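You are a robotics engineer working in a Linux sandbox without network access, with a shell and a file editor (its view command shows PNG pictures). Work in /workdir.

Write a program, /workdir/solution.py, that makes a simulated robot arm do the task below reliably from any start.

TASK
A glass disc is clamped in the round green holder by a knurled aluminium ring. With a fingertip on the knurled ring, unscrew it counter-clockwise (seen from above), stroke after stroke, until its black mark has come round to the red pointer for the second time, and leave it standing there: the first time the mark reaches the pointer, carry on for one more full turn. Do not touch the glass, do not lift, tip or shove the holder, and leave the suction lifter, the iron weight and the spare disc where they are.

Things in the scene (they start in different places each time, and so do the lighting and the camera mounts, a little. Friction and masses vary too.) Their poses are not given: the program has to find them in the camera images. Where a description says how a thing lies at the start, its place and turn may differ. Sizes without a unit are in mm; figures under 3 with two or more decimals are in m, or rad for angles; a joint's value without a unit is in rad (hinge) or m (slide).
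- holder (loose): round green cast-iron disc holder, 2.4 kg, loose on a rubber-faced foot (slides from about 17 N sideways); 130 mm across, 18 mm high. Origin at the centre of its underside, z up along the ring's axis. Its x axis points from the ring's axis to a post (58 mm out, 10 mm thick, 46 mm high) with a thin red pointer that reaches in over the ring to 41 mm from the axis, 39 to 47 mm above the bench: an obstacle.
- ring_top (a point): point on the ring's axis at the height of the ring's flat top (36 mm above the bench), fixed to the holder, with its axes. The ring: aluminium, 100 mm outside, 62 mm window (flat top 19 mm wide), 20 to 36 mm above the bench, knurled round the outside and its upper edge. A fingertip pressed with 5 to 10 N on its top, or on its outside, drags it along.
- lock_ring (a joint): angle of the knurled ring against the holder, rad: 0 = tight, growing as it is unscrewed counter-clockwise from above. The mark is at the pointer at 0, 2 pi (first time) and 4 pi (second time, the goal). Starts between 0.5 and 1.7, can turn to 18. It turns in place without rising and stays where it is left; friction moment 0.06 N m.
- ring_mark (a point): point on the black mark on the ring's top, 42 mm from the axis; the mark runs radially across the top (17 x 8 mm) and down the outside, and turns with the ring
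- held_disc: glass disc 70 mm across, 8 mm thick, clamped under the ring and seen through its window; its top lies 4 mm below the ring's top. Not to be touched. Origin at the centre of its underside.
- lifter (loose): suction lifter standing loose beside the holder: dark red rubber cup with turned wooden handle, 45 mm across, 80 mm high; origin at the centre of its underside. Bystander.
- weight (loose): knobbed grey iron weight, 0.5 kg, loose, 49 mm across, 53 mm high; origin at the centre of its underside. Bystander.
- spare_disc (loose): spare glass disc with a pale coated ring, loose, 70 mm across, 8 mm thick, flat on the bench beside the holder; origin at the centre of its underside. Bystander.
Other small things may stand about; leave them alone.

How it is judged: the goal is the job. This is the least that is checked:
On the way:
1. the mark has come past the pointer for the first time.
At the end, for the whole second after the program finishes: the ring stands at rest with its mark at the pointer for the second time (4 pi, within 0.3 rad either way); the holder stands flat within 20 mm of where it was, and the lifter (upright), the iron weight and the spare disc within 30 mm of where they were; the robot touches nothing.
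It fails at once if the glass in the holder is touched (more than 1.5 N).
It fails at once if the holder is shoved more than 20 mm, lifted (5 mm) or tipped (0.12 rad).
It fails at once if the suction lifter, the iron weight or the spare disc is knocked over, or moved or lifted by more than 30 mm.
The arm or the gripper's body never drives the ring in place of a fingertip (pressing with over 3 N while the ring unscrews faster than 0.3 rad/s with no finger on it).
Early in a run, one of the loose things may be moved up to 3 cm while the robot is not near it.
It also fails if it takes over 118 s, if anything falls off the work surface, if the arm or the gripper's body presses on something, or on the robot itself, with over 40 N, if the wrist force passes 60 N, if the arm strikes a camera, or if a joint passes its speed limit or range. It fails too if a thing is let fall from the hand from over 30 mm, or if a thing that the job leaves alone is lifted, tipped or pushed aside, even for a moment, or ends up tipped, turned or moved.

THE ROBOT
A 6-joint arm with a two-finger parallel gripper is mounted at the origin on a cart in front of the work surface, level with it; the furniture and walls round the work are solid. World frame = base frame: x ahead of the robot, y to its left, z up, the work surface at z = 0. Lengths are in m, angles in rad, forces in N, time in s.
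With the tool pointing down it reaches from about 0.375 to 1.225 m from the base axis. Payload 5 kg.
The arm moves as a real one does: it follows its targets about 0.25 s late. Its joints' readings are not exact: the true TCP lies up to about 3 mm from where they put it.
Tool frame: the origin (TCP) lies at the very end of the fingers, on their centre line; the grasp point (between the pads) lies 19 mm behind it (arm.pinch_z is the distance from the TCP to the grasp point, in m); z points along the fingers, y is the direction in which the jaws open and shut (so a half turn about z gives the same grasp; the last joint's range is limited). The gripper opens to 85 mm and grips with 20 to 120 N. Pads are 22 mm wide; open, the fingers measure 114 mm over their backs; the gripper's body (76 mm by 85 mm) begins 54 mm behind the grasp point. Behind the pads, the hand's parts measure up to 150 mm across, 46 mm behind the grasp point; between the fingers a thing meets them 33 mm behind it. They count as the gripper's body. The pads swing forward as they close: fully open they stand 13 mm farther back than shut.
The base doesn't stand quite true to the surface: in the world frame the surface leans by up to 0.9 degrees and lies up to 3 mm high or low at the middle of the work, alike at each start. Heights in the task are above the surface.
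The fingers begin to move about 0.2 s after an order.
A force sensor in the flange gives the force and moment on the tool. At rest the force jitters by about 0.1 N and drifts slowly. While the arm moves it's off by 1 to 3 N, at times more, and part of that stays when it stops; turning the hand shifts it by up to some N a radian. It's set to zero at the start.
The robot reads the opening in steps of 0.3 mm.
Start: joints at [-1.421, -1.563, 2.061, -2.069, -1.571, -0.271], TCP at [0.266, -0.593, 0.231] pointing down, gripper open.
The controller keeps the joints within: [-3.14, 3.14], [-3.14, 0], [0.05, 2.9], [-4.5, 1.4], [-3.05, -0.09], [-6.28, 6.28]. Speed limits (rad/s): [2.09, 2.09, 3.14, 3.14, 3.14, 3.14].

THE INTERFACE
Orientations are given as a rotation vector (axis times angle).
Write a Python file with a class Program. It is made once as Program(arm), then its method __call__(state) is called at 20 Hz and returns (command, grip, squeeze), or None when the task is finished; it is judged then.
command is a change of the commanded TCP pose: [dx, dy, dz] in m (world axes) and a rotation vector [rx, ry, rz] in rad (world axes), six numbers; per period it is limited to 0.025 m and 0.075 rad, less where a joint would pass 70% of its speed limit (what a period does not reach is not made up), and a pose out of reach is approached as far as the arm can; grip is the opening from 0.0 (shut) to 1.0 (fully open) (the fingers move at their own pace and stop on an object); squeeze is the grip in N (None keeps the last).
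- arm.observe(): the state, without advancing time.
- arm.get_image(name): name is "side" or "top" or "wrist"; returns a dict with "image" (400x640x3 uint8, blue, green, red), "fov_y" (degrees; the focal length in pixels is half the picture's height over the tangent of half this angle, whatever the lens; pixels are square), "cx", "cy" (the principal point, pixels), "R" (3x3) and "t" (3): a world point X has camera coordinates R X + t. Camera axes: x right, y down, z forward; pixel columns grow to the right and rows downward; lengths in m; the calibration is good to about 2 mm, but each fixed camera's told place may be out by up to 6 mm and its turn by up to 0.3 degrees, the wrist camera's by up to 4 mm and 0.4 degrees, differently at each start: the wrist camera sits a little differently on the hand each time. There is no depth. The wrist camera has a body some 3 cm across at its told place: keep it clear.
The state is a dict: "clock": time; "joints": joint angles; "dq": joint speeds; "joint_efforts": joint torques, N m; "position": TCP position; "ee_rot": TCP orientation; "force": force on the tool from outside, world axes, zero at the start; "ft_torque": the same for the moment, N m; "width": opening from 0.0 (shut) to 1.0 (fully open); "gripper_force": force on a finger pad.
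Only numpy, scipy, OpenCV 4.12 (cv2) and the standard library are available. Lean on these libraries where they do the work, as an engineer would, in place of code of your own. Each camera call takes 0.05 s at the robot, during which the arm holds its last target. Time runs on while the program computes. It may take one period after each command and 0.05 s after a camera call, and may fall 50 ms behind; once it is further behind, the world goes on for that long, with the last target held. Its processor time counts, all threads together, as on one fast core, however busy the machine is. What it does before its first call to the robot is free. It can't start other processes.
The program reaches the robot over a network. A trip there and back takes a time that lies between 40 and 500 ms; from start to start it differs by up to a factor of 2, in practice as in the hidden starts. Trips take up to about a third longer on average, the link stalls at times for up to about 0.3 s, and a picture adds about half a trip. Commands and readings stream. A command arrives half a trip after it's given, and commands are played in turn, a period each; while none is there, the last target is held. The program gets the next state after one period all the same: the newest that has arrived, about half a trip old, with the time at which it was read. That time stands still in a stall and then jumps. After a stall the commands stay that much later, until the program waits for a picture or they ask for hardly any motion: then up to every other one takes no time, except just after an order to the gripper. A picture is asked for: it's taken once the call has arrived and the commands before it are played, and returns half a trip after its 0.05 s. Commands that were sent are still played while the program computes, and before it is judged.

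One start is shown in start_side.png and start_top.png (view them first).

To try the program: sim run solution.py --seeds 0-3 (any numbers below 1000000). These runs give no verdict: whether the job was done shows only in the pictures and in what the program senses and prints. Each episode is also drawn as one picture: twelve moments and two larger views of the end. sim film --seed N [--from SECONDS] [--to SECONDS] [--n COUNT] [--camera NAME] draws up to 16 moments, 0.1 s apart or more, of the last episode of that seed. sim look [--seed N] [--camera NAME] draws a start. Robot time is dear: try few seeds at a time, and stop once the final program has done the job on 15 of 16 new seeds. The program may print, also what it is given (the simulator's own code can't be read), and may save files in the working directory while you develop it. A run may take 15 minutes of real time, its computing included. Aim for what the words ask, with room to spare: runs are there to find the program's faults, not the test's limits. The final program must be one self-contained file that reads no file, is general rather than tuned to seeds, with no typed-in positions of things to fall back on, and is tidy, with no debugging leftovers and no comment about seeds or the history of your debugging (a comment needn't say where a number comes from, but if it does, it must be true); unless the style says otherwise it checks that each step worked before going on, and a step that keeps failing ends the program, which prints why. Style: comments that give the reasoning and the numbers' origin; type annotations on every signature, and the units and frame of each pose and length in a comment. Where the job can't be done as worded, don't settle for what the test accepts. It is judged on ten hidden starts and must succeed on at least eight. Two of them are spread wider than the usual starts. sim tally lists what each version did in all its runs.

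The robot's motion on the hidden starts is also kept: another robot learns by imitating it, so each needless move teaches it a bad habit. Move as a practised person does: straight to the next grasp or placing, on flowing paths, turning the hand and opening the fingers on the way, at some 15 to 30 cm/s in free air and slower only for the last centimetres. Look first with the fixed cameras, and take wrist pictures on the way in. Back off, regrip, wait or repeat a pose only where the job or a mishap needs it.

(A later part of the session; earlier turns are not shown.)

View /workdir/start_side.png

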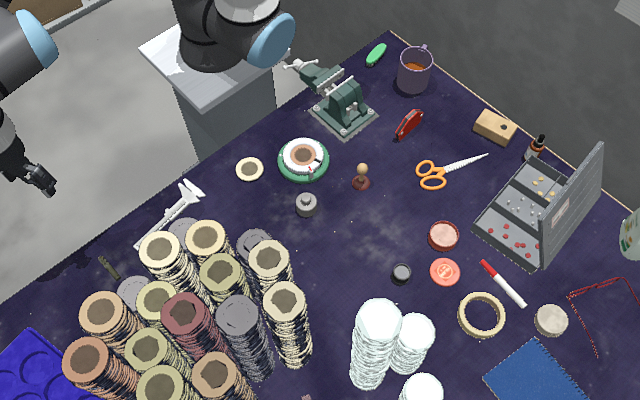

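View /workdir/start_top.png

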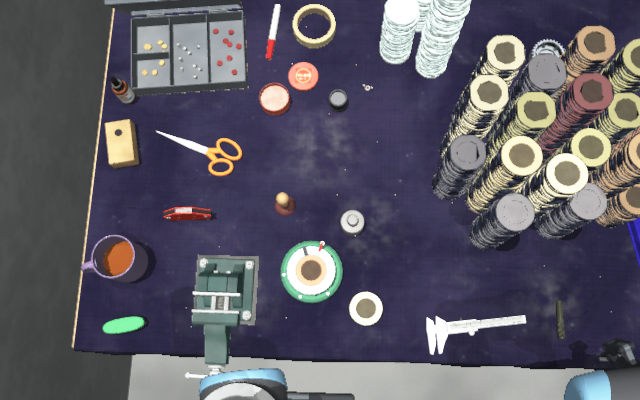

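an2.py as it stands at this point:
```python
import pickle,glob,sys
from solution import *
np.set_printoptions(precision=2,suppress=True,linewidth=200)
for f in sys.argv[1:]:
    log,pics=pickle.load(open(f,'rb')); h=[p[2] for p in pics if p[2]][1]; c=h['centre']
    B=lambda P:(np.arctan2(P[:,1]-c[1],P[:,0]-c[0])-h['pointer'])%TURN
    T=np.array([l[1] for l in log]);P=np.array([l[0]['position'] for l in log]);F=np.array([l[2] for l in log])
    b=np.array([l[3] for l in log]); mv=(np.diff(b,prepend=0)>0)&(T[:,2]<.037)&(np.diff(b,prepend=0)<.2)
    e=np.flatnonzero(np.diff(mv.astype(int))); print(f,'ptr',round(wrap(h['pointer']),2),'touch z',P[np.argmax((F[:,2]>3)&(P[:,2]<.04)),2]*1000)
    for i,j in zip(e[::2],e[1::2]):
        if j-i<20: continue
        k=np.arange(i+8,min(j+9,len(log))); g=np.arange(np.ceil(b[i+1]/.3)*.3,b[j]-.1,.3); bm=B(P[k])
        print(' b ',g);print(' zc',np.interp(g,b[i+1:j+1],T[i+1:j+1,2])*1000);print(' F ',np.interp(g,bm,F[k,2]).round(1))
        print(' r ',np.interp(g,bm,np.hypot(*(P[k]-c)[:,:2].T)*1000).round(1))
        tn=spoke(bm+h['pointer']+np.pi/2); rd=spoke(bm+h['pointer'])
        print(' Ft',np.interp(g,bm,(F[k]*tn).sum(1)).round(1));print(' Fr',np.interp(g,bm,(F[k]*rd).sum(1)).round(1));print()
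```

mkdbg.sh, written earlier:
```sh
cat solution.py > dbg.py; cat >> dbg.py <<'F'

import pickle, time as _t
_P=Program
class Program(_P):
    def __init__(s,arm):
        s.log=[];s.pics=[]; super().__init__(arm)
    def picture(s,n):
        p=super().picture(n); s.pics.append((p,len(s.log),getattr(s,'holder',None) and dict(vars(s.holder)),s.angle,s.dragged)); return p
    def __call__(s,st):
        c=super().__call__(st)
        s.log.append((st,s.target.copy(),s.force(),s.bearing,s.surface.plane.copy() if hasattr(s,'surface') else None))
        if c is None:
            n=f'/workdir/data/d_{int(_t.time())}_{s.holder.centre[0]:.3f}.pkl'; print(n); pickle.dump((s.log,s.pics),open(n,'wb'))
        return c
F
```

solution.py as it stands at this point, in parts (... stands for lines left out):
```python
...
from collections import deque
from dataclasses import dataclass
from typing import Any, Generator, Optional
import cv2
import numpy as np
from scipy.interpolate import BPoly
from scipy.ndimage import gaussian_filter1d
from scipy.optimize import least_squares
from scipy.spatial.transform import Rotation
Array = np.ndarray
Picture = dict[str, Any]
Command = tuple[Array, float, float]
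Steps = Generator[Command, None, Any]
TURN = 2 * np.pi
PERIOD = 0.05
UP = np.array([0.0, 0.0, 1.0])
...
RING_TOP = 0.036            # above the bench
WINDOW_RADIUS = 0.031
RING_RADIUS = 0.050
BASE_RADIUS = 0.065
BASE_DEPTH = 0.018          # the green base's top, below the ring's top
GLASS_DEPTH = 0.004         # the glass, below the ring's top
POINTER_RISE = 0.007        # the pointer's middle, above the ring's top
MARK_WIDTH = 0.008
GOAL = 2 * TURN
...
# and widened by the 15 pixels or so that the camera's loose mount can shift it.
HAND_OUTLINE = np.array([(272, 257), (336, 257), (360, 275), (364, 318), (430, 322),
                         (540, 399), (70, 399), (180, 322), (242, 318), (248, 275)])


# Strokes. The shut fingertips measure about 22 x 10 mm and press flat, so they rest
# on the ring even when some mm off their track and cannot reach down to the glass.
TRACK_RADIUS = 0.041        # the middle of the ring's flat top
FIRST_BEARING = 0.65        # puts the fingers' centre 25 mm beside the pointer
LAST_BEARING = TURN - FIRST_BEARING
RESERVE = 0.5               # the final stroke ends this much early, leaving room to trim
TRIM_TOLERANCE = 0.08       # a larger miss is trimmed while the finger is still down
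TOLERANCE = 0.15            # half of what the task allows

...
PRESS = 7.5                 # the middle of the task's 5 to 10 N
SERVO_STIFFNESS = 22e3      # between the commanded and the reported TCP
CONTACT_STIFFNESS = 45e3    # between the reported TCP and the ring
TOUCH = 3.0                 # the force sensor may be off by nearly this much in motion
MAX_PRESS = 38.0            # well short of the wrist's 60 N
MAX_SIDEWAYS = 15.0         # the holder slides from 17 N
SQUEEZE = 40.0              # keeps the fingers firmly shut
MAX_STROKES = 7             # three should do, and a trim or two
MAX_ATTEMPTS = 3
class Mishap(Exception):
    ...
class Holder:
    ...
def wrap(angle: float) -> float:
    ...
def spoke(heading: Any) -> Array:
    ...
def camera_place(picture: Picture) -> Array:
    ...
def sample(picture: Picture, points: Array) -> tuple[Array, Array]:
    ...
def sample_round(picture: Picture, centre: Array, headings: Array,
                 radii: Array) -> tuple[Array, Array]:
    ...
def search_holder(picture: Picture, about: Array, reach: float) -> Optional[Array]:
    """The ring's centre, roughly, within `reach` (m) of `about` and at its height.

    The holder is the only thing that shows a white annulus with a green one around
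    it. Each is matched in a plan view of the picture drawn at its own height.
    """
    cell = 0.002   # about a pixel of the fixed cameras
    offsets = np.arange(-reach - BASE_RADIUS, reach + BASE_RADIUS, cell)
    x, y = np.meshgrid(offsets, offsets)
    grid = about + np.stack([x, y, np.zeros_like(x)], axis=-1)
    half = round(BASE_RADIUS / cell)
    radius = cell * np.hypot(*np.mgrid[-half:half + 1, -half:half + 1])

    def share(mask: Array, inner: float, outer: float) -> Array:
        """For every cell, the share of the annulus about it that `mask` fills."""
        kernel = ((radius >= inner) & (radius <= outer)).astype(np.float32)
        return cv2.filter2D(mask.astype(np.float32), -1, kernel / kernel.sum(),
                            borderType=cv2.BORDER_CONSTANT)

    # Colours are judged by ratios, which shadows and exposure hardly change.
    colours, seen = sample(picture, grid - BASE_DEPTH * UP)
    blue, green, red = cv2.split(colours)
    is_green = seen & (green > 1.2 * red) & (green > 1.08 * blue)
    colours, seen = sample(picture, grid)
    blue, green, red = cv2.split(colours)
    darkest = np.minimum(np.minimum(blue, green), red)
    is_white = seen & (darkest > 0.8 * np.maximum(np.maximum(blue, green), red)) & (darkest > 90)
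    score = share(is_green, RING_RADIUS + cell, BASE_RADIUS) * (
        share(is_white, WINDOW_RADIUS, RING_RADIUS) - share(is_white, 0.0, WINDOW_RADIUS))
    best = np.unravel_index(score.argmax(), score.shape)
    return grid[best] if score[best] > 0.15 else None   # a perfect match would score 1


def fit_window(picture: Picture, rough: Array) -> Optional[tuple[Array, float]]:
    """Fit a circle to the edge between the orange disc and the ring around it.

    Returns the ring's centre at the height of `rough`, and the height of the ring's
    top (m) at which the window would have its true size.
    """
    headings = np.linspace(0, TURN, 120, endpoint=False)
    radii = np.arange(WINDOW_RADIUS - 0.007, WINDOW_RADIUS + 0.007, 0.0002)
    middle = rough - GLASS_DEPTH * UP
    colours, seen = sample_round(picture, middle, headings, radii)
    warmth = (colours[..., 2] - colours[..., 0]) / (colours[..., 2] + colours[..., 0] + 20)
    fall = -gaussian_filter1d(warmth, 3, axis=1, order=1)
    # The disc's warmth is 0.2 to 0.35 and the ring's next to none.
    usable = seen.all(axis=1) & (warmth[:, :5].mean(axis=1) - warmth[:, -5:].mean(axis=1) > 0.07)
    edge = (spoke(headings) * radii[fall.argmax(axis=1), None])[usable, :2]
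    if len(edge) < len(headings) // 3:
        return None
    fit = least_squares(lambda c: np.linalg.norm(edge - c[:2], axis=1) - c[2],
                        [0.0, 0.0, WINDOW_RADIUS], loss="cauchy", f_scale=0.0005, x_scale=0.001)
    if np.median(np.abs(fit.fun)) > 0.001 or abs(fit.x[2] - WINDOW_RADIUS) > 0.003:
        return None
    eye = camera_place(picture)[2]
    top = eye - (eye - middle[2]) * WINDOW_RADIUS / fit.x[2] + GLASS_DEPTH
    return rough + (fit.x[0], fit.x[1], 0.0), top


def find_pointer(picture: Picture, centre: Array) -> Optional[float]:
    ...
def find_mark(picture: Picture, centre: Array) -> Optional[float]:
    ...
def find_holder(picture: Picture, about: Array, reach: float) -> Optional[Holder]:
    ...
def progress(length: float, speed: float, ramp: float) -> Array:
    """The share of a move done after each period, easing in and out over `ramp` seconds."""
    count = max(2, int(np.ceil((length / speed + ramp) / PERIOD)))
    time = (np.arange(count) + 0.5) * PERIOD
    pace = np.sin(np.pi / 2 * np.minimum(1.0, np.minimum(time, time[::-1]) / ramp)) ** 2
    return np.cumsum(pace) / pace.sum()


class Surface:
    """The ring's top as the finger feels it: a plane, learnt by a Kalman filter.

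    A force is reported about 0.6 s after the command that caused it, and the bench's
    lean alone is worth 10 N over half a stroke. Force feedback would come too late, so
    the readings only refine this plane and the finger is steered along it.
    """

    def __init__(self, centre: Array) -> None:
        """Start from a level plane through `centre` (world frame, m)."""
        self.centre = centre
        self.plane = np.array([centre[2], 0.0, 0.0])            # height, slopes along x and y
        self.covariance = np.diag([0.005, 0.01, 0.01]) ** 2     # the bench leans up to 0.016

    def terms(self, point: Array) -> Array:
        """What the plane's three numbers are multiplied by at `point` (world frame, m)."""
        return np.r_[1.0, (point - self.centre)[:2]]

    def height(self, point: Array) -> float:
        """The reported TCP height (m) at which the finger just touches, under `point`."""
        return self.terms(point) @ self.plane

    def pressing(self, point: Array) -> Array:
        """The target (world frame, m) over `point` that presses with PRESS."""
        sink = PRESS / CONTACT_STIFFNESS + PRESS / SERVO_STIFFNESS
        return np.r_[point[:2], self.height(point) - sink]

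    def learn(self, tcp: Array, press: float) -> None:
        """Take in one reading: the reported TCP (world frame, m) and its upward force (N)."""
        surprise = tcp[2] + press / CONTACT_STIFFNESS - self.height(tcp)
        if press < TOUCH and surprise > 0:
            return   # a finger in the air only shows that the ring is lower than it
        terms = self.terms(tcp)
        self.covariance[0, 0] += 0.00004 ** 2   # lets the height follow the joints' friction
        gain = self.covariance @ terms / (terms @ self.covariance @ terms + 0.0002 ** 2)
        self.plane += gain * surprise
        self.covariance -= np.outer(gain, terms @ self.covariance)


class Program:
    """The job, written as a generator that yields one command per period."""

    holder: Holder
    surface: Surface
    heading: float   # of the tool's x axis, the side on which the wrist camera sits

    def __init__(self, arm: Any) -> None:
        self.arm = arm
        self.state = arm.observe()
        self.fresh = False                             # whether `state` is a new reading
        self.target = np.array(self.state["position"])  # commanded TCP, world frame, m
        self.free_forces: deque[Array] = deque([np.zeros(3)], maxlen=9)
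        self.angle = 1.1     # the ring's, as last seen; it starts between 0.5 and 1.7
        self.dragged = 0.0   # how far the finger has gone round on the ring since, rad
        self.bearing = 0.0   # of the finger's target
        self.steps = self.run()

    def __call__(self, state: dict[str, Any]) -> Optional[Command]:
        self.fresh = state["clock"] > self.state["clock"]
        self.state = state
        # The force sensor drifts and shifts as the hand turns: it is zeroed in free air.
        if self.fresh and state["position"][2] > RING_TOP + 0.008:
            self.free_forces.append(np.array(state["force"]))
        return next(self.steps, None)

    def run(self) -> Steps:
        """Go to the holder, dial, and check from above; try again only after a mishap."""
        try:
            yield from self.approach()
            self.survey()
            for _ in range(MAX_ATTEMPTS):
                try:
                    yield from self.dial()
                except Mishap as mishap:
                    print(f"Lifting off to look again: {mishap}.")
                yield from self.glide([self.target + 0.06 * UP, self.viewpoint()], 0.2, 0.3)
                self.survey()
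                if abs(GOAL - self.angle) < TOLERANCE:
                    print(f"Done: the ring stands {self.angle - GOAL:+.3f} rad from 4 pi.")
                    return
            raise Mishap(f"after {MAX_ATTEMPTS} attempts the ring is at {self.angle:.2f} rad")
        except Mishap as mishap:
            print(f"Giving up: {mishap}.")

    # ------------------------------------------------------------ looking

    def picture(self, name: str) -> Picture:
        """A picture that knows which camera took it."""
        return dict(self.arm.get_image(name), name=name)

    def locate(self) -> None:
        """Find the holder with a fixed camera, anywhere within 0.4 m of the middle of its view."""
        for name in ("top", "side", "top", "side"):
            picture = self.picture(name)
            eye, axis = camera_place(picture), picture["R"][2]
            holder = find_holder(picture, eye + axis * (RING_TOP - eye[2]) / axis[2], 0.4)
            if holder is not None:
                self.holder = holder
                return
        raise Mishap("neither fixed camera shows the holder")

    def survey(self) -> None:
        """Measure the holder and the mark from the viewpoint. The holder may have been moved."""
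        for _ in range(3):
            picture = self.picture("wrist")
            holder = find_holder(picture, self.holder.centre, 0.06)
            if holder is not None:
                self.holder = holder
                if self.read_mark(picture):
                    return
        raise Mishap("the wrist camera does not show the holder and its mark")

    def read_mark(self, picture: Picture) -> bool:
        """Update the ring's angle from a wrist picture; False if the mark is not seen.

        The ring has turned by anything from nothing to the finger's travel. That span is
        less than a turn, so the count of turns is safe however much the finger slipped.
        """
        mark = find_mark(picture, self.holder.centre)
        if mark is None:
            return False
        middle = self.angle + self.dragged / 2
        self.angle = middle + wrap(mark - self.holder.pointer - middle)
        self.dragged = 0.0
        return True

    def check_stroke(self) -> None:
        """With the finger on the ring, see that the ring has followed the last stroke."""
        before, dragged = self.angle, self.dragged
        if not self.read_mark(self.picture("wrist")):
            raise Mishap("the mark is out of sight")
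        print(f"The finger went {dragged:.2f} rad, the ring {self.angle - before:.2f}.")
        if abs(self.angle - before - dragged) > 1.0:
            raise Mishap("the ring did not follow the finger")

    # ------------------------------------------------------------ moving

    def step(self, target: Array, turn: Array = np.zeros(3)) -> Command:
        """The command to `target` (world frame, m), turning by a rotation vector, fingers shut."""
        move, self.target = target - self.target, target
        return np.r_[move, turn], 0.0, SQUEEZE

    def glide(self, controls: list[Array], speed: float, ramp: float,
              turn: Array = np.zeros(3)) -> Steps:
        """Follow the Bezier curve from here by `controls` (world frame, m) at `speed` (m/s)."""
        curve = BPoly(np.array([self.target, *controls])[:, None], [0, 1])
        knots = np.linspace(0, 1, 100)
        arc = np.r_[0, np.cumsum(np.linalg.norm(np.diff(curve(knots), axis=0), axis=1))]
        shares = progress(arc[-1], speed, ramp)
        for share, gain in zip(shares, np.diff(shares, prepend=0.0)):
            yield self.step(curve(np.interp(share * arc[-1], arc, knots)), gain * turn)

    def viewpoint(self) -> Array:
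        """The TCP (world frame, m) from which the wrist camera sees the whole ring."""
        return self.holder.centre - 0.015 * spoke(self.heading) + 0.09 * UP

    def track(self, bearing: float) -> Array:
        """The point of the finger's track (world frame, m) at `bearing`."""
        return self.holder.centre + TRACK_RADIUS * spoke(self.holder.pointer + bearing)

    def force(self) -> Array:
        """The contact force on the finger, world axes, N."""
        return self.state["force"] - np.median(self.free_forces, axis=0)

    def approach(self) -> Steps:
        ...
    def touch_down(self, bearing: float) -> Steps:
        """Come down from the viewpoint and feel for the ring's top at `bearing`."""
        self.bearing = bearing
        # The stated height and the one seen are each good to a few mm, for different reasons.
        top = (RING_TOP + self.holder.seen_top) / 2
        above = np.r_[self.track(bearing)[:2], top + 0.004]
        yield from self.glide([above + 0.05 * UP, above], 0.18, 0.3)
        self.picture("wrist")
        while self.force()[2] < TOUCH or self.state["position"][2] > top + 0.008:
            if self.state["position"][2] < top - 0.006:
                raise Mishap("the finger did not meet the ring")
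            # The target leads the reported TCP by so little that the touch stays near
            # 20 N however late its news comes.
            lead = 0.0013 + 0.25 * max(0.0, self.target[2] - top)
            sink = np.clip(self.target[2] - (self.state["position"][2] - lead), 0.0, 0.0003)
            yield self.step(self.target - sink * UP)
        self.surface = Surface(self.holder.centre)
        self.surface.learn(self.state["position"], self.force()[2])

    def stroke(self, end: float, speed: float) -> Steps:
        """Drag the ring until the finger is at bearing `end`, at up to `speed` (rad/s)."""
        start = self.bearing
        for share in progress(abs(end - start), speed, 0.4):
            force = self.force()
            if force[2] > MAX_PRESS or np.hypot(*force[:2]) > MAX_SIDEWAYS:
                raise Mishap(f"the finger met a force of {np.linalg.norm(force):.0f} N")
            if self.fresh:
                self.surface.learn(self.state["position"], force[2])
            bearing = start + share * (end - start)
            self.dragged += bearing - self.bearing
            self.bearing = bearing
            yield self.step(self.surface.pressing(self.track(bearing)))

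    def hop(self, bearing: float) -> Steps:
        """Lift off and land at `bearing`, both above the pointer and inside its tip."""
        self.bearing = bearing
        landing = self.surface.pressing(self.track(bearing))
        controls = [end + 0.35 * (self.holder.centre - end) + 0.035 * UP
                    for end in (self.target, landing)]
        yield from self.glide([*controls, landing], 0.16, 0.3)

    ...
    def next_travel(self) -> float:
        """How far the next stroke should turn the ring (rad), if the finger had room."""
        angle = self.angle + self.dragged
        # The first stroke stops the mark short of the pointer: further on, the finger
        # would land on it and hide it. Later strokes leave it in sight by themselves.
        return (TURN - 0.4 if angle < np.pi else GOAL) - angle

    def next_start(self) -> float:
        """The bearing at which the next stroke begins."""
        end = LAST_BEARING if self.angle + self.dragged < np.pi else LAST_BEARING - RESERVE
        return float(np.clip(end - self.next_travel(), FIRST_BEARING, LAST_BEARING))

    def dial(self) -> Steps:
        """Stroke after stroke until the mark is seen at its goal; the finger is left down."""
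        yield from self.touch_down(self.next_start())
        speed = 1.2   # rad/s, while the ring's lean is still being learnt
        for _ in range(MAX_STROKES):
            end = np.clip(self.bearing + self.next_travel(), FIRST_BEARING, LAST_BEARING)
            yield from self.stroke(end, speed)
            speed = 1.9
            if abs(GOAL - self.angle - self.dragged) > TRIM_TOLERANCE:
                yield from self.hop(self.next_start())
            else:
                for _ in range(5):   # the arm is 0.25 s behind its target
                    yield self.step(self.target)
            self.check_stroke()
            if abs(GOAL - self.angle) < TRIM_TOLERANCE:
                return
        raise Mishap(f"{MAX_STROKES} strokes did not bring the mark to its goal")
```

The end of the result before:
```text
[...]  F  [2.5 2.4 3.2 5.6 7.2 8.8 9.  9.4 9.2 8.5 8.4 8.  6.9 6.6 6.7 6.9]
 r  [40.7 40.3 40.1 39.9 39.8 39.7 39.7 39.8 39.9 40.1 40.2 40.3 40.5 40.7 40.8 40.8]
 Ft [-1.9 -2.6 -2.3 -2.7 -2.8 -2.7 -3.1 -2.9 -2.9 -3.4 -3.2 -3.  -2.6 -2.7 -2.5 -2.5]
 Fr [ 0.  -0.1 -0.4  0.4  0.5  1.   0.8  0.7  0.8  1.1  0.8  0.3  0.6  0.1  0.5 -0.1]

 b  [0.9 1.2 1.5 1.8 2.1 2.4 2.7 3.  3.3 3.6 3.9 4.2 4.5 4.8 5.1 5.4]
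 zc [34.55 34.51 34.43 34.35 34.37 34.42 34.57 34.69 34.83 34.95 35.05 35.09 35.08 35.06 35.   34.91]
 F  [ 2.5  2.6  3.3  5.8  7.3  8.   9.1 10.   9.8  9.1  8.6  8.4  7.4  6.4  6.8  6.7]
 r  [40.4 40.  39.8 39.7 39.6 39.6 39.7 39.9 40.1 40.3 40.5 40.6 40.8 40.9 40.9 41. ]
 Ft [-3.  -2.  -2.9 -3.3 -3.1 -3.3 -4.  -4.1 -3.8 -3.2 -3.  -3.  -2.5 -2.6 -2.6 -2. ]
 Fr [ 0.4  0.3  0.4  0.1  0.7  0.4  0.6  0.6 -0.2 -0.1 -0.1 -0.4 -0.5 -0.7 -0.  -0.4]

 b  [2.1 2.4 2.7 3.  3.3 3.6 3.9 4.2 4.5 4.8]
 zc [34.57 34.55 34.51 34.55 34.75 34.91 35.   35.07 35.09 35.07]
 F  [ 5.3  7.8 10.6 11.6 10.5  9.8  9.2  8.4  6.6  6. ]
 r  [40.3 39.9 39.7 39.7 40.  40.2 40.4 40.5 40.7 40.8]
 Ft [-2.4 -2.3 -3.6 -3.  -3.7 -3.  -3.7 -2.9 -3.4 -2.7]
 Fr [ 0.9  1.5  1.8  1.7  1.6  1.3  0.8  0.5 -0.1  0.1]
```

```bash
cd /workdir; python3 - <<'E'
s=open('solution.py').read()
def rep(a,b):
    global s
    assert s.count(a)==1,a
    s=s.replace(a,b)
def between(a,b,new):
    global s
    i=s.index(a); j=s.index(b,i) if b else len(s)
    s=s[:i]+new+s[j:]
between("TRACK_RADIUS =","SQUEEZE =",'''TRACK_RADIUS = 0.043        # the arm's lag draws the circle in by 1 to 2 mm
FIRST_BEARING = 0.65        # puts the fingers' centre 26 mm beside the pointer
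LAST_BEARING = TURN - FIRST_BEARING
FINAL_BEARING = 4.6         # where the job should end: clear view of the mark, room to trim
TRIM_TOLERANCE = 0.1        # a larger miss is trimmed while the finger is still down
TOLERANCE = 0.15            # half of what the task allows

# Pressing.
PRESS = 8.5                 # the task says 5 to 10 N; the ring was seen to slip at 3 N
STIFFNESS = 13e3            # N per m of commanded height, measured on the ring
FIRST_SINK = 0.0008         # from first touch to PRESS, measured with the finger dragging
TOUCH = 3.0                 # the force sensor may be off by nearly this much in motion
MAX_PRESS = 40.0            # well short of the wrist's 60 N

''')
rep('''    def share(mask: Array, inner: float, outer: float) -> Array:
        """For every cell, the share of the annulus about it that `mask` fills."""
        kernel = ((radius >= inner) & (radius <= outer)).astype(np.float32)
        return cv2.filter2D(mask.astype(np.float32), -1, kernel / kernel.sum(),
                            borderType=cv2.BORDER_CONSTANT)
''','''    def share(mask: Array, seen: Array, inner: float, outer: float) -> Array:
        """For every cell, the share that `mask` fills of the visible annulus about it."""
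        kernel = ((radius >= inner) & (radius <= outer)).astype(np.float32)
        filled, visible = (cv2.filter2D(layer.astype(np.float32), -1, kernel / kernel.sum(),
                                        borderType=cv2.BORDER_CONSTANT)
                           for layer in (mask & seen, seen))
        return filled / np.maximum(visible, 0.3)   # a mere sliver proves nothing
''')
between("    is_green = seen","    best = np.unravel",'''    score = share((green > 1.2 * red) & (green > 1.08 * blue), seen, RING_RADIUS + cell, BASE_RADIUS)
    colours, seen = sample(picture, grid)
    darkest = colours.min(axis=-1)
    white = (darkest > 0.8 * colours.max(axis=-1)) & (darkest > 60)
    score *= share(white, seen, WINDOW_RADIUS, RING_RADIUS) - share(white, seen, 0, WINDOW_RADIUS)
''')
rep('''    top = eye - (eye - middle[2]) * WINDOW_RADIUS / fit.x[2] + GLASS_DEPTH''','''    seen_radius = WINDOW_RADIUS + 0.0004   # from wrist pictures taken at different heights
    top = eye - (eye - middle[2]) * seen_radius / fit.x[2] + GLASS_DEPTH''')
between("class Surface:","class Program:",'''class PressHeight:
    """The commanded height that presses with PRESS at each bearing, learnt by a Kalman filter.

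    A force is reported about 0.6 s after the command that caused it, and the bench's
    lean alone is worth over 10 N in half a turn. Plain force feedback would come too late,
    so the readings only refine this model, and the finger is steered by the model. The
    lean, and the arm's yielding to the drag, both vary as a sine of the bearing.
    """

    def __init__(self, bearing: float, height: float) -> None:
        """Start level, from one `height` (world frame, m) found at `bearing`."""
        self.origin = bearing
        self.weights = np.array([height, 0.0, 0.0])
        # A lean of 0.9 degrees is 0.7 mm at the track's radius.
        self.covariance = np.diag([0.0003, 0.0005, 0.0005]) ** 2

    def terms(self, bearing: float) -> Array:
        """What the weights are multiplied by at `bearing`."""
        return np.array([1.0, np.sin(bearing - self.origin), 1 - np.cos(bearing - self.origin)])

    def at(self, bearing: float) -> float:
        """The height to command (world frame, m) at `bearing`."""
        return self.terms(bearing) @ self.weights

    def learn(self, bearing: float, height: float, press: float) -> None:
        """Take in that commanding `height` (world frame, m) at `bearing` gave `press` (N)."""
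        terms = self.terms(bearing)
        self.covariance[0, 0] += 0.00003 ** 2   # lets it follow what is not a sine
        noise = 3.0 / STIFFNESS                 # the sensor's error in motion, as a height
        gain = self.covariance @ terms / (terms @ self.covariance @ terms + noise ** 2)
        self.weights += gain * (height + (press - PRESS) / STIFFNESS - self.at(bearing))
        self.covariance -= np.outer(gain, terms @ self.covariance)


''')
rep("    surface: Surface\n","    press_height: PressHeight\n")
between("    def read_mark","    # ------------------------------------------------------------ moving",'''    def read_mark(self, picture: Picture) -> bool:
        """Update the ring's angle from a wrist picture; False if the mark is not seen.

        The ring can fall behind the finger but hardly run ahead of it. So whole turns are
        counted in a window that ends just past the finger's travel and allows 5.6 rad of slip.
        """
        mark = find_mark(picture, self.holder.centre)
        if mark is None:
            return False
        middle = self.angle + max(self.dragged / 2, self.dragged - 2.5)
        self.angle = middle + wrap(mark - self.holder.pointer - middle)
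        self.dragged = 0.0
        return True

    def close_up(self) -> Picture:
        """A wrist picture from at the ring, checked for the holder being where it was."""
        picture = self.picture("wrist")
        centre = search_holder(picture, self.holder.centre, 0.04)
        if centre is None or np.linalg.norm(centre - self.holder.centre) > 0.008:
            raise Mishap("the holder is not where it was")
        return picture

    def check_stroke(self) -> bool:
        """See that the ring has followed the finger; False if the hand hides the mark."""
        before, dragged = self.angle, self.dragged
        if not self.read_mark(self.close_up()):
            return False
        print(f"The finger went {dragged:.2f} rad, the ring {self.angle - before:.2f}.")
        if abs(self.angle - before - dragged) > 0.5 + 0.3 * abs(dragged):
            raise Mishap("the ring did not follow the finger")
        return True

''')
rep('''    def track(self, bearing: float) -> Array:
        """The point of the finger's track (world frame, m) at `bearing`."""
        return self.holder.centre + TRACK_RADIUS * spoke(self.holder.pointer + bearing)
''','''    def track(self, bearing: float, height: float) -> Array:
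        """The point (world frame, m) over the finger's track at `bearing` and `height` (m)."""
        point = self.holder.centre + TRACK_RADIUS * spoke(self.holder.pointer + bearing)
        return np.r_[point[:2], height]
''')
between("        above = np.r_","    def hop",'''        above = self.track(bearing, top + 0.003)
        yield from self.glide([above + 0.05 * UP, above], 0.18, 0.3)
        self.close_up()   # takes about as long as the arm needs to catch up
        while self.force()[2] < TOUCH or self.state["position"][2] > top + 0.006:
            if self.state["position"][2] < top - 0.006:
                raise Mishap("the finger did not meet the ring")
            # The target leads the reported TCP by so little that the touch stays gentle
            # however late its news comes.
            lead = 0.001 + 0.3 * max(0.0, self.target[2] - top)
            sink = np.clip(self.target[2] - (self.state["position"][2] - lead), 0.0, 0.0003)
            yield self.step(self.target - sink * UP)
        self.press_height = PressHeight(bearing, self.state["position"][2] - FIRST_SINK)

    def stroke(self, end: float, speed: float) -> Steps:
        """Drag the ring until the finger is at bearing `end`, at up to `speed` (rad/s)."""
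        start = self.bearing
        bearings, heights = [], []   # as commanded so far
        for share in progress(abs(end - start), speed, 0.4):
            force = self.force()
            # The holder slides from 17 N sideways, later when pressed down.
            if force[2] > MAX_PRESS or np.hypot(*force[:2]) > 12 + 0.4 * force[2]:
                raise Mishap(f"the finger met a force of {np.linalg.norm(force):.0f} N")
            # The bearing at which a force was read tells which command caused it,
            # whatever the network's delay.
            x, y, z = self.state["position"] - self.holder.centre
            reached = (np.arctan2(y, x) - self.holder.pointer) % TURN
            landed = z + self.holder.centre[2] < self.press_height.at(reached) + 0.002
            if self.fresh and landed and start + 0.05 < reached < self.bearing:
                self.press_height.learn(reached, np.interp(reached, bearings, heights), force[2])
            bearing = start + share * (end - start)
            self.dragged += bearing - self.bearing
            self.bearing = bearing
            bearings.append(bearing)
            heights.append(self.press_height.at(bearing))
            yield self.step(self.track(bearing, heights[-1]))

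''')
rep("self.surface.pressing(self.track(bearing))","self.track(bearing, self.press_height.at(bearing))")
rep("(TURN - 0.4 if","(TURN - 0.2 if")
rep("else LAST_BEARING - RESERVE","else FINAL_BEARING")
between("            if abs(GOAL - self.angle - self.dragged) > TRIM","        raise Mishap(f\"{MAX_STROKES}",'''            finished = abs(GOAL - self.angle - self.dragged) < TRIM_TOLERANCE
            if finished:
                for _ in range(5):   # the arm is 0.25 s behind its target
                    yield self.step(self.target)
            else:
                yield from self.hop(self.next_start())
            # One stroke may go unread, as the count of turns survives it.
            if not self.check_stroke() and (finished or self.dragged > LAST_BEARING):
                raise Mishap("the mark is out of sight")
            if finished and abs(GOAL - self.angle) < TRIM_TOLERANCE:
                return
''')
rep("- 0.015 * spoke(self.heading)","- 0.02 * spoke(self.heading)")
open('solution.py','w').write(s)
E
sed -i "s/s.surface.plane.copy() if hasattr(s,'surface')/s.press_height.weights.copy() if hasattr(s,'press_height')/" mkdbg.sh
cat > t2.py <<'E'
import pickle,glob,sys,time
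import solution
from solution import *
np.set_printoptions(precision=1,suppress=True)
for f in sys.argv[1:]:
    log,pics=pickle.load(open(f,'rb')); o=[]
    for p,i,h,a,d in pics:
        if h is None:
            t=time.process_time(); eye, axis = camera_place(p), p["R"][2]; print(find_holder(p, eye + axis * (RING_TOP - eye[2]) / axis[2], 0.4),time.process_time()-t); continue
        c=search_holder(p,h['centre'],.04); o.append(c if c is None else round(np.linalg.norm(c-h['centre'])*1000,1).item())
    print(o)
E
sed 's/    best = np.unravel_index(score.argmax(), score.shape)/&; print(round(float(score[best]),2),end=" ")/' solution.py > /tmp/solution.py; cp t2.py /tmp; python3 /tmp/t2.py data/d_*
```

```text
0.83 Holder(centre=array([ 0.5, -0.2,  0. ]), pointer=np.float64(0.24434609527920614), seen_top=np.float64(0.034859091485295535)) 0.09781317999999994
0.66 0.78 0.75 0.59 0.63 0.53 0.53 0.49 0.52 0.55 0.52 0.52 [5.1, 1.4, 1.4, 1.4, 1.4, 1.4, 1.4, 1.4, 1.4, 1.4, 1.4, 1.4]
0.81 Holder(centre=array([ 0.6, -0.1,  0. ]), pointer=np.float64(5.977752688080579), seen_top=np.float64(0.021341095988042676)) 0.09602058999999996
0.63 0.63 0.71 0.53 0.61 0.61 0.6 0.63 0.65 [7.6, 1.4, 1.4, 1.4, 1.4, 1.4, 3.2, 4.2, 1.4]
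0.89 Holder(centre=array([ 0.5, -0.1,  0. ]), pointer=np.float64(0.08726646259971647), seen_top=np.float64(0.02524291076263285)) 0.08574086000000003
0.66 0.71 0.78 0.69 0.75 0.54 0.62 0.61 0.55 0.62 0.68 0.68 [5.8, 1.4, 1.4, 1.4, 3.2, 1.4, 1.4, 1.4, 1.4, 1.4, 3.2, 1.4]
```

```bash
cd /workdir; mkdir -p old; mv data/d_* old/; sh mkdbg.sh; sim run dbg.py --seeds 1-3; python3 an.py data/d_*; python3 an2.py data/d_*
```

View /workdir/m.png

View /workdir/m2.png

```text
seed 1: ran (24.08 s, 0.05 s of it while the program computed)
  peaks (forces smoothed over 0.04 s; joint_speed as a share of its limit): {'wrist_N': 22.1, 'joint_speed': 0.28}
  printed:
    The finger went 4.98 rad, the ring 4.50.
    The finger went 7.40 rad, the ring 6.55.
    The finger went 0.85 rad, the ring 0.77.
    Done: the ring stands -0.017 rad from 4 pi.
    /workdir/data/d_1799214245_0.540.pkl
seed 2: ran (23.45 s, 0.05 s of it while the program computed)
  peaks (forces smoothed over 0.04 s; joint_speed as a share of its limit): {'wrist_N': 29.45, 'joint_speed': 0.27}
  printed:
    The finger went 4.43 rad, the ring 3.99.
    The finger went 4.98 rad, the ring 4.46.
    The finger went 2.46 rad, the ring 2.18.
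    The finger went 0.28 rad, the ring 0.23.
    Done: the ring stands -0.017 rad from 4 pi.
    /workdir/data/d_1799214249_0.597.pkl
seed 3: ran (23.14 s, 0.06 s of it while the program computed)
  peaks (forces smoothed over 0.04 s; joint_speed as a share of its limit): {'wrist_N': 18.93, 'joint_speed': 0.27}
  printed:
    The finger went 4.98 rad, the ring 4.55.
    The finger went 4.98 rad, the ring 4.49.
    The finger went 2.69 rad, the ring 2.42.
    The finger went 0.27 rad, the ring 0.24.
    Done: the ring stands +0.017 rad from 4 pi.
    /workdir/data/d_1799214244_0.508.pkl
seed 1 drawn, picture: /workdir/pics/film_10_1.png
seed 2 drawn, picture: /workdir/pics/film_10_2.png
seed 3 drawn, picture: /workdir/pics/film_10_3.png
3 run
data/d_1799214244_0.508.pkl plane [34.7 -0.1  0.5]
46 2.61 [ 508.1 -171.3   36. ] 34.9 ang 1.1 0.0 | win (array([0. , 4.8, 0. ]), np.float64(37.0)) mark 0.89 ptr 0.079
65 3.95 [ 508.2 -166.5   36. ] 36.9 ang 0.85 0.0 | win None mark None ptr -0.017
218 11.97 [ 508.2 -166.5   36. ] 36.9 ang 0.85 4.98 | win None mark -0.89 ptr -0.017
299 16.42 [ 508.2 -166.5   36. ] 36.9 ang 5.39 4.98 | win (array([-0.2, -0.8,  0. ]), np.float64(37.0)) mark -2.69 ptr -0.017
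341 18.89 [ 508.2 -166.5   36. ] 36.9 ang 9.88 2.69 | win (array([-1.1, -0.1,  0. ]), np.float64(36.7)) mark -0.27 ptr 0.009
357 20.08 [ 508.2 -166.5   36. ] 36.9 ang 12.3 0.27 | win None mark -0.03 ptr 0.009
375 21.34 [ 508.2 -166.5   36. ] 36.9 ang 12.53 0.0 | win (array([-0.4, -0.3,  0. ]), np.float64(36.7)) mark 0.01 ptr 0.0
data/d_1799214245_0.540.pkl plane [34.  -0.1  0.5]
54 3.01 [536.9 -57.   36. ] 25.2 ang 1.1 0.0 | win (array([ 3. , -4.8,  0. ]), np.float64(35.6)) mark 0.51 ptr -0.105
73 4.4 [540.  -61.9  36. ] 35.6 ang 0.66 0.0 | win None mark None ptr -0.017
229 12.6 [540.  -61.9  36. ] 35.6 ang 0.66 4.98 | win None mark -1.12 ptr -0.017
310 17.06 [540.  -61.9  36. ] 35.6 ang 5.17 4.98 | win (array([ 0.1, -0.3,  0. ]), np.float64(35.6)) mark None ptr -0.017
349 19.43 [540.  -61.9  36. ] 35.6 ang 5.17 7.4 | win (array([-0.2, -0.3,  0. ]), np.float64(35.4)) mark -0.85 ptr 0.0
371 20.93 [540.  -61.9  36. ] 35.6 ang 11.72 0.85 | win None mark -0.08 ptr -0.009
389 22.24 [540.  -61.9  36. ] 35.6 ang 12.49 0.0 | win (array([-0.1, -0.2,  0. ]), np.float64(35.6)) mark -0.03 ptr -0.009
data/d_1799214249_0.597.pkl plane [34.  -0.2  0.5]
56 3.15 [604.9 -76.6  36. ] 21.3 ang 1.1 0.0 | win (array([-7.2, -2.8,  0. ]), np.float64(34.0)) mark 1.83 ptr -0.087
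74 4.47 [597.7 -79.5  36. ] 34.1 ang 1.66 0.0 | win (array([ 0.3, -0.2,  0. ]), np.float64(33.1)) mark None ptr -0.009
214 11.94 [597.7 -79.5  36. ] 34.1 ang 1.66 4.43 | win None mark -0.64 ptr -0.009
295 16.45 [597.7 -79.5  36. ] 34.1 ang 5.65 4.98 | win (array([-0.5, -0. ,  0. ]), np.float64(34.3)) mark -2.46 ptr -0.009
334 18.85 [597.7 -79.5  36. ] 34.1 ang 10.11 2.46 | win (array([ 0.4, -0.4,  0. ]), np.float64(32.5)) mark -0.28 ptr -0.009
350 20.24 [597.7 -79.5  36. ] 34.1 ang 12.29 0.28 | win None mark -0.05 ptr -0.009
368 21.57 [597.7 -79.5  36. ] 34.1 ang 12.51 0.0 | win (array([-0.6, -0. ,  0. ]), np.float64(34.6)) mark -0.03 ptr -0.009
data/d_1799214244_0.508.pkl ptr 0.23 touch z 35.66192752985012
 b  [0.9 1.2 1.5 1.8 2.1 2.4 2.7 3.  3.3 3.6 3.9 4.2 4.5 4.8 5.1 5.4]
 zc [34.86 34.84 34.74 34.82 34.95 35.06 35.29 35.5  35.55 35.64 35.72 35.73 35.69 35.6  35.5  35.38]
 F  [ 7.   8.8 10.5 11.  11.8 11.7 10.6 10.  10.7  9.9  8.8  9.4  9.7  8.9  8.9  8.5]
 r  [42.5 42.2 41.8 41.5 41.4 41.4 41.6 41.8 42.  42.1 42.3 42.5 42.6 42.8 43.  43.1]
 Ft [-2.7 -3.3 -3.3 -3.4 -3.7 -4.1 -3.6 -3.6 -2.9 -2.8 -2.9 -2.8 -3.7 -2.7 -2.8 -2.8]
 Fr [ 1.7  0.8  2.1  1.7  1.2  1.1 -1.1 -0.1 -0.2 -0.8 -1.1 -0.5 -1.6 -1.2 -0.3 -0.6]

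 b  [0.9 1.2 1.5 1.8 2.1 2.4 2.7 3.  3.3 3.6 3.9 4.2 4.5 4.8 5.1 5.4]
 zc [34.87 34.9  34.92 34.97 35.08 35.25 35.36 35.52 35.68 35.8  35.84 35.81 35.74 35.58 35.41 35.25]
 F  [ 6.2  6.8  6.9  7.6  9.7  9.7  9.9  9.   8.7  6.9  5.9  6.4  8.7 10.1 10.3 11.7]
 r  [42.2 41.5 41.  40.7 40.5 40.5 40.6 40.7 40.9 41.1 41.2 41.4 41.6 41.9 42.1 42.6]
 Ft [-2.4 -2.1 -3.  -2.9 -2.6 -3.4 -3.8 -3.9 -3.7 -3.3 -3.7 -3.7 -3.4 -4.  -2.7 -2.4]
 Fr [ 1.5  1.   1.4  1.1  1.2  1.3  1.5  0.4 -0.2  0.1 -0.4 -0.6 -0.6 -1.2 -0.8 -1.7]

 b  [2.7 3.  3.3 3.6 3.9 4.2 4.5 4.8]
 zc [35.43 35.57 35.72 35.86 35.9  35.84 35.73 35.56]
 F  [11.5  9.6  7.3  6.3  5.1  5.8  8.6 10.4]
 r  [41.9 41.4 41.2 41.2 41.3 41.5 41.7 42.1]
 Ft [-4.4 -4.5 -3.8 -3.7 -2.6 -3.2 -2.8 -2.8]
 Fr [ 3.   0.8  0.5 -0.4 -1.7 -1.1 -2.  -3.1]

data/d_1799214245_0.540.pkl ptr 0.09 touch z 34.91199479461162
 b  [0.9 1.2 1.5 1.8 2.1 2.4 2.7 3.  3.3 3.6 3.9 4.2 4.5 4.8 5.1 5.4]
 zc [34.11 34.11 34.04 33.9  33.85 33.94 34.29 34.69 34.86 35.09 35.18 35.14 35.07 34.95 34.84 34.68]
 F  [ 7.   7.   7.5 10.3 13.2 14.  11.8 10.5  9.4  7.   6.1  6.8  7.6  8.1  8.6 10.6]
 r  [42.7 42.2 41.9 41.7 41.4 41.3 41.4 41.7 41.9 42.1 42.2 42.3 42.5 42.7 42.8 43. ]
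 Ft [-2.7 -2.6 -2.8 -3.1 -3.7 -4.  -3.9 -2.7 -2.9 -2.  -2.2 -2.7 -2.7 -2.3 -2.9 -3.3]
 Fr [-0.2 -0.9  0.2  0.4  0.8  1.5  0.8  0.8 -0.   0.1  0.3 -0.1  0.1 -0.2 -0.2 -0.4]

 b  [0.9 1.2 1.5 1.8 2.1 2.4 2.7 3.  3.3 3.6 3.9 4.2 4.5 4.8 5.1 5.4]
 zc [33.96 33.96 34.01 34.08 34.13 34.26 34.44 34.6  34.74 34.92 35.06 35.13 35.08 34.95 34.78 34.54]
 F  [ 6.3  6.4  6.9  6.9  7.4  9.2 10.4 11.8 10.7  8.3  7.3  4.8  5.   6.9  9.  12.6]
 r  [42.4 41.6 41.1 40.8 40.6 40.5 40.5 40.6 40.7 40.9 41.1 41.2 41.4 41.7 41.9 42.4]
 Ft [-3.6 -3.3 -3.1 -2.8 -3.7 -4.1 -4.1 -3.9 -4.  -4.2 -3.1 -3.3 -3.2 -3.1 -3.6 -2.5]
 Fr [ 0.9  1.   1.5  1.6  2.5  1.5  1.8  2.   1.8  0.4  0.1 -0.2 -0.9 -0.8 -0.3 -3.6]

 b  [2.4 2.7 3.  3.3 3.6 3.9 4.2 4.5]
 zc [34.28 34.46 34.63 34.9  35.1  35.18 35.15 35.07]
 F  [13.8 13.7 11.1  8.9  7.9  6.2  6.5  8.7]
 r  [41.8 41.2 41.  40.9 41.1 41.2 41.3 42.3]
 Ft [-3.4 -4.  -4.1 -3.6 -3.1 -3.3 -2.7 -3.1]
 Fr [ 4.7  4.7  3.   2.   1.4  1.3 -0.1 -2.6]

data/d_1799214249_0.597.pkl ptr -0.29 touch z 34.957502050299155
 b  [1.5 1.8 2.1 2.4 2.7 3.  3.3 3.6 3.9 4.2 4.5 4.8 5.1 5.4]
 zc [34.16 34.16 33.9  33.95 33.87 33.85 34.36 34.55 34.51 34.9  35.   34.95 35.   34.89]
 F  [ 5.6  6.   7.9  9.3 13.3 12.5 10.1 11.4 10.9  8.2  8.1  8.   6.7  7.4]
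 r  [42.5 42.1 41.7 41.4 41.2 41.1 41.3 41.6 41.8 42.  42.3 42.5 42.7 42.9]
 Ft [-3.  -3.4 -4.2 -4.  -3.9 -3.8 -3.6 -2.9 -2.7 -2.4 -2.6 -1.8 -2.2 -2.5]
 Fr [-0.  -0.1 -1.1 -0.8  0.  -1.4 -2.  -1.3 -0.7 -0.2  0.3 -0.3  1.7  1.3]

 b  [0.9 1.2 1.5 1.8 2.1 2.4 2.7 3.  3.3 3.6 3.9 4.2 4.5 4.8 5.1 5.4]
 zc [34.03 33.94 33.9  33.91 33.91 33.97 34.08 34.22 34.38 34.54 34.7  34.83 34.93 34.99 34.96 34.88]
 F  [ 7.6  7.   6.8  6.8  7.9  8.2  8.9  9.4 10.  10.7  9.6  9.5  9.   8.2  8.1  8. ]
 r  [42.8 42.  41.4 41.  40.7 40.5 40.2 40.3 40.4 40.6 40.7 41.  41.2 41.5 41.7 42.2]
 Ft [-2.7 -3.1 -2.6 -3.2 -3.5 -3.5 -3.3 -3.3 -3.3 -3.7 -3.8 -3.9 -3.4 -3.4 -3.1 -2.1]
 Fr [ 1.4  0.9  0.5 -0.1  0.1  0.1 -0.2 -0.6 -0.2 -0.8 -0.4 -0.1 -0.5 -0.3  0.1 -0.7]

 b  [2.7 3.  3.3 3.6 3.9 4.2 4.5 4.8]
 zc [34.16 34.32 34.49 34.66 34.86 35.   35.05 35.05]
 F  [ 7.9 11.3 10.4  9.5  8.9  7.8  6.9  7.4]
 r  [42.1 41.4 40.9 40.7 40.8 41.  41.2 41.6]
 Ft [-3.2 -3.4 -3.9 -4.2 -4.3 -3.7 -4.2 -3.2]
 Fr [-0.4  2.5  1.3 -0.1 -0.7 -0.2 -0.8 -1.4]
```

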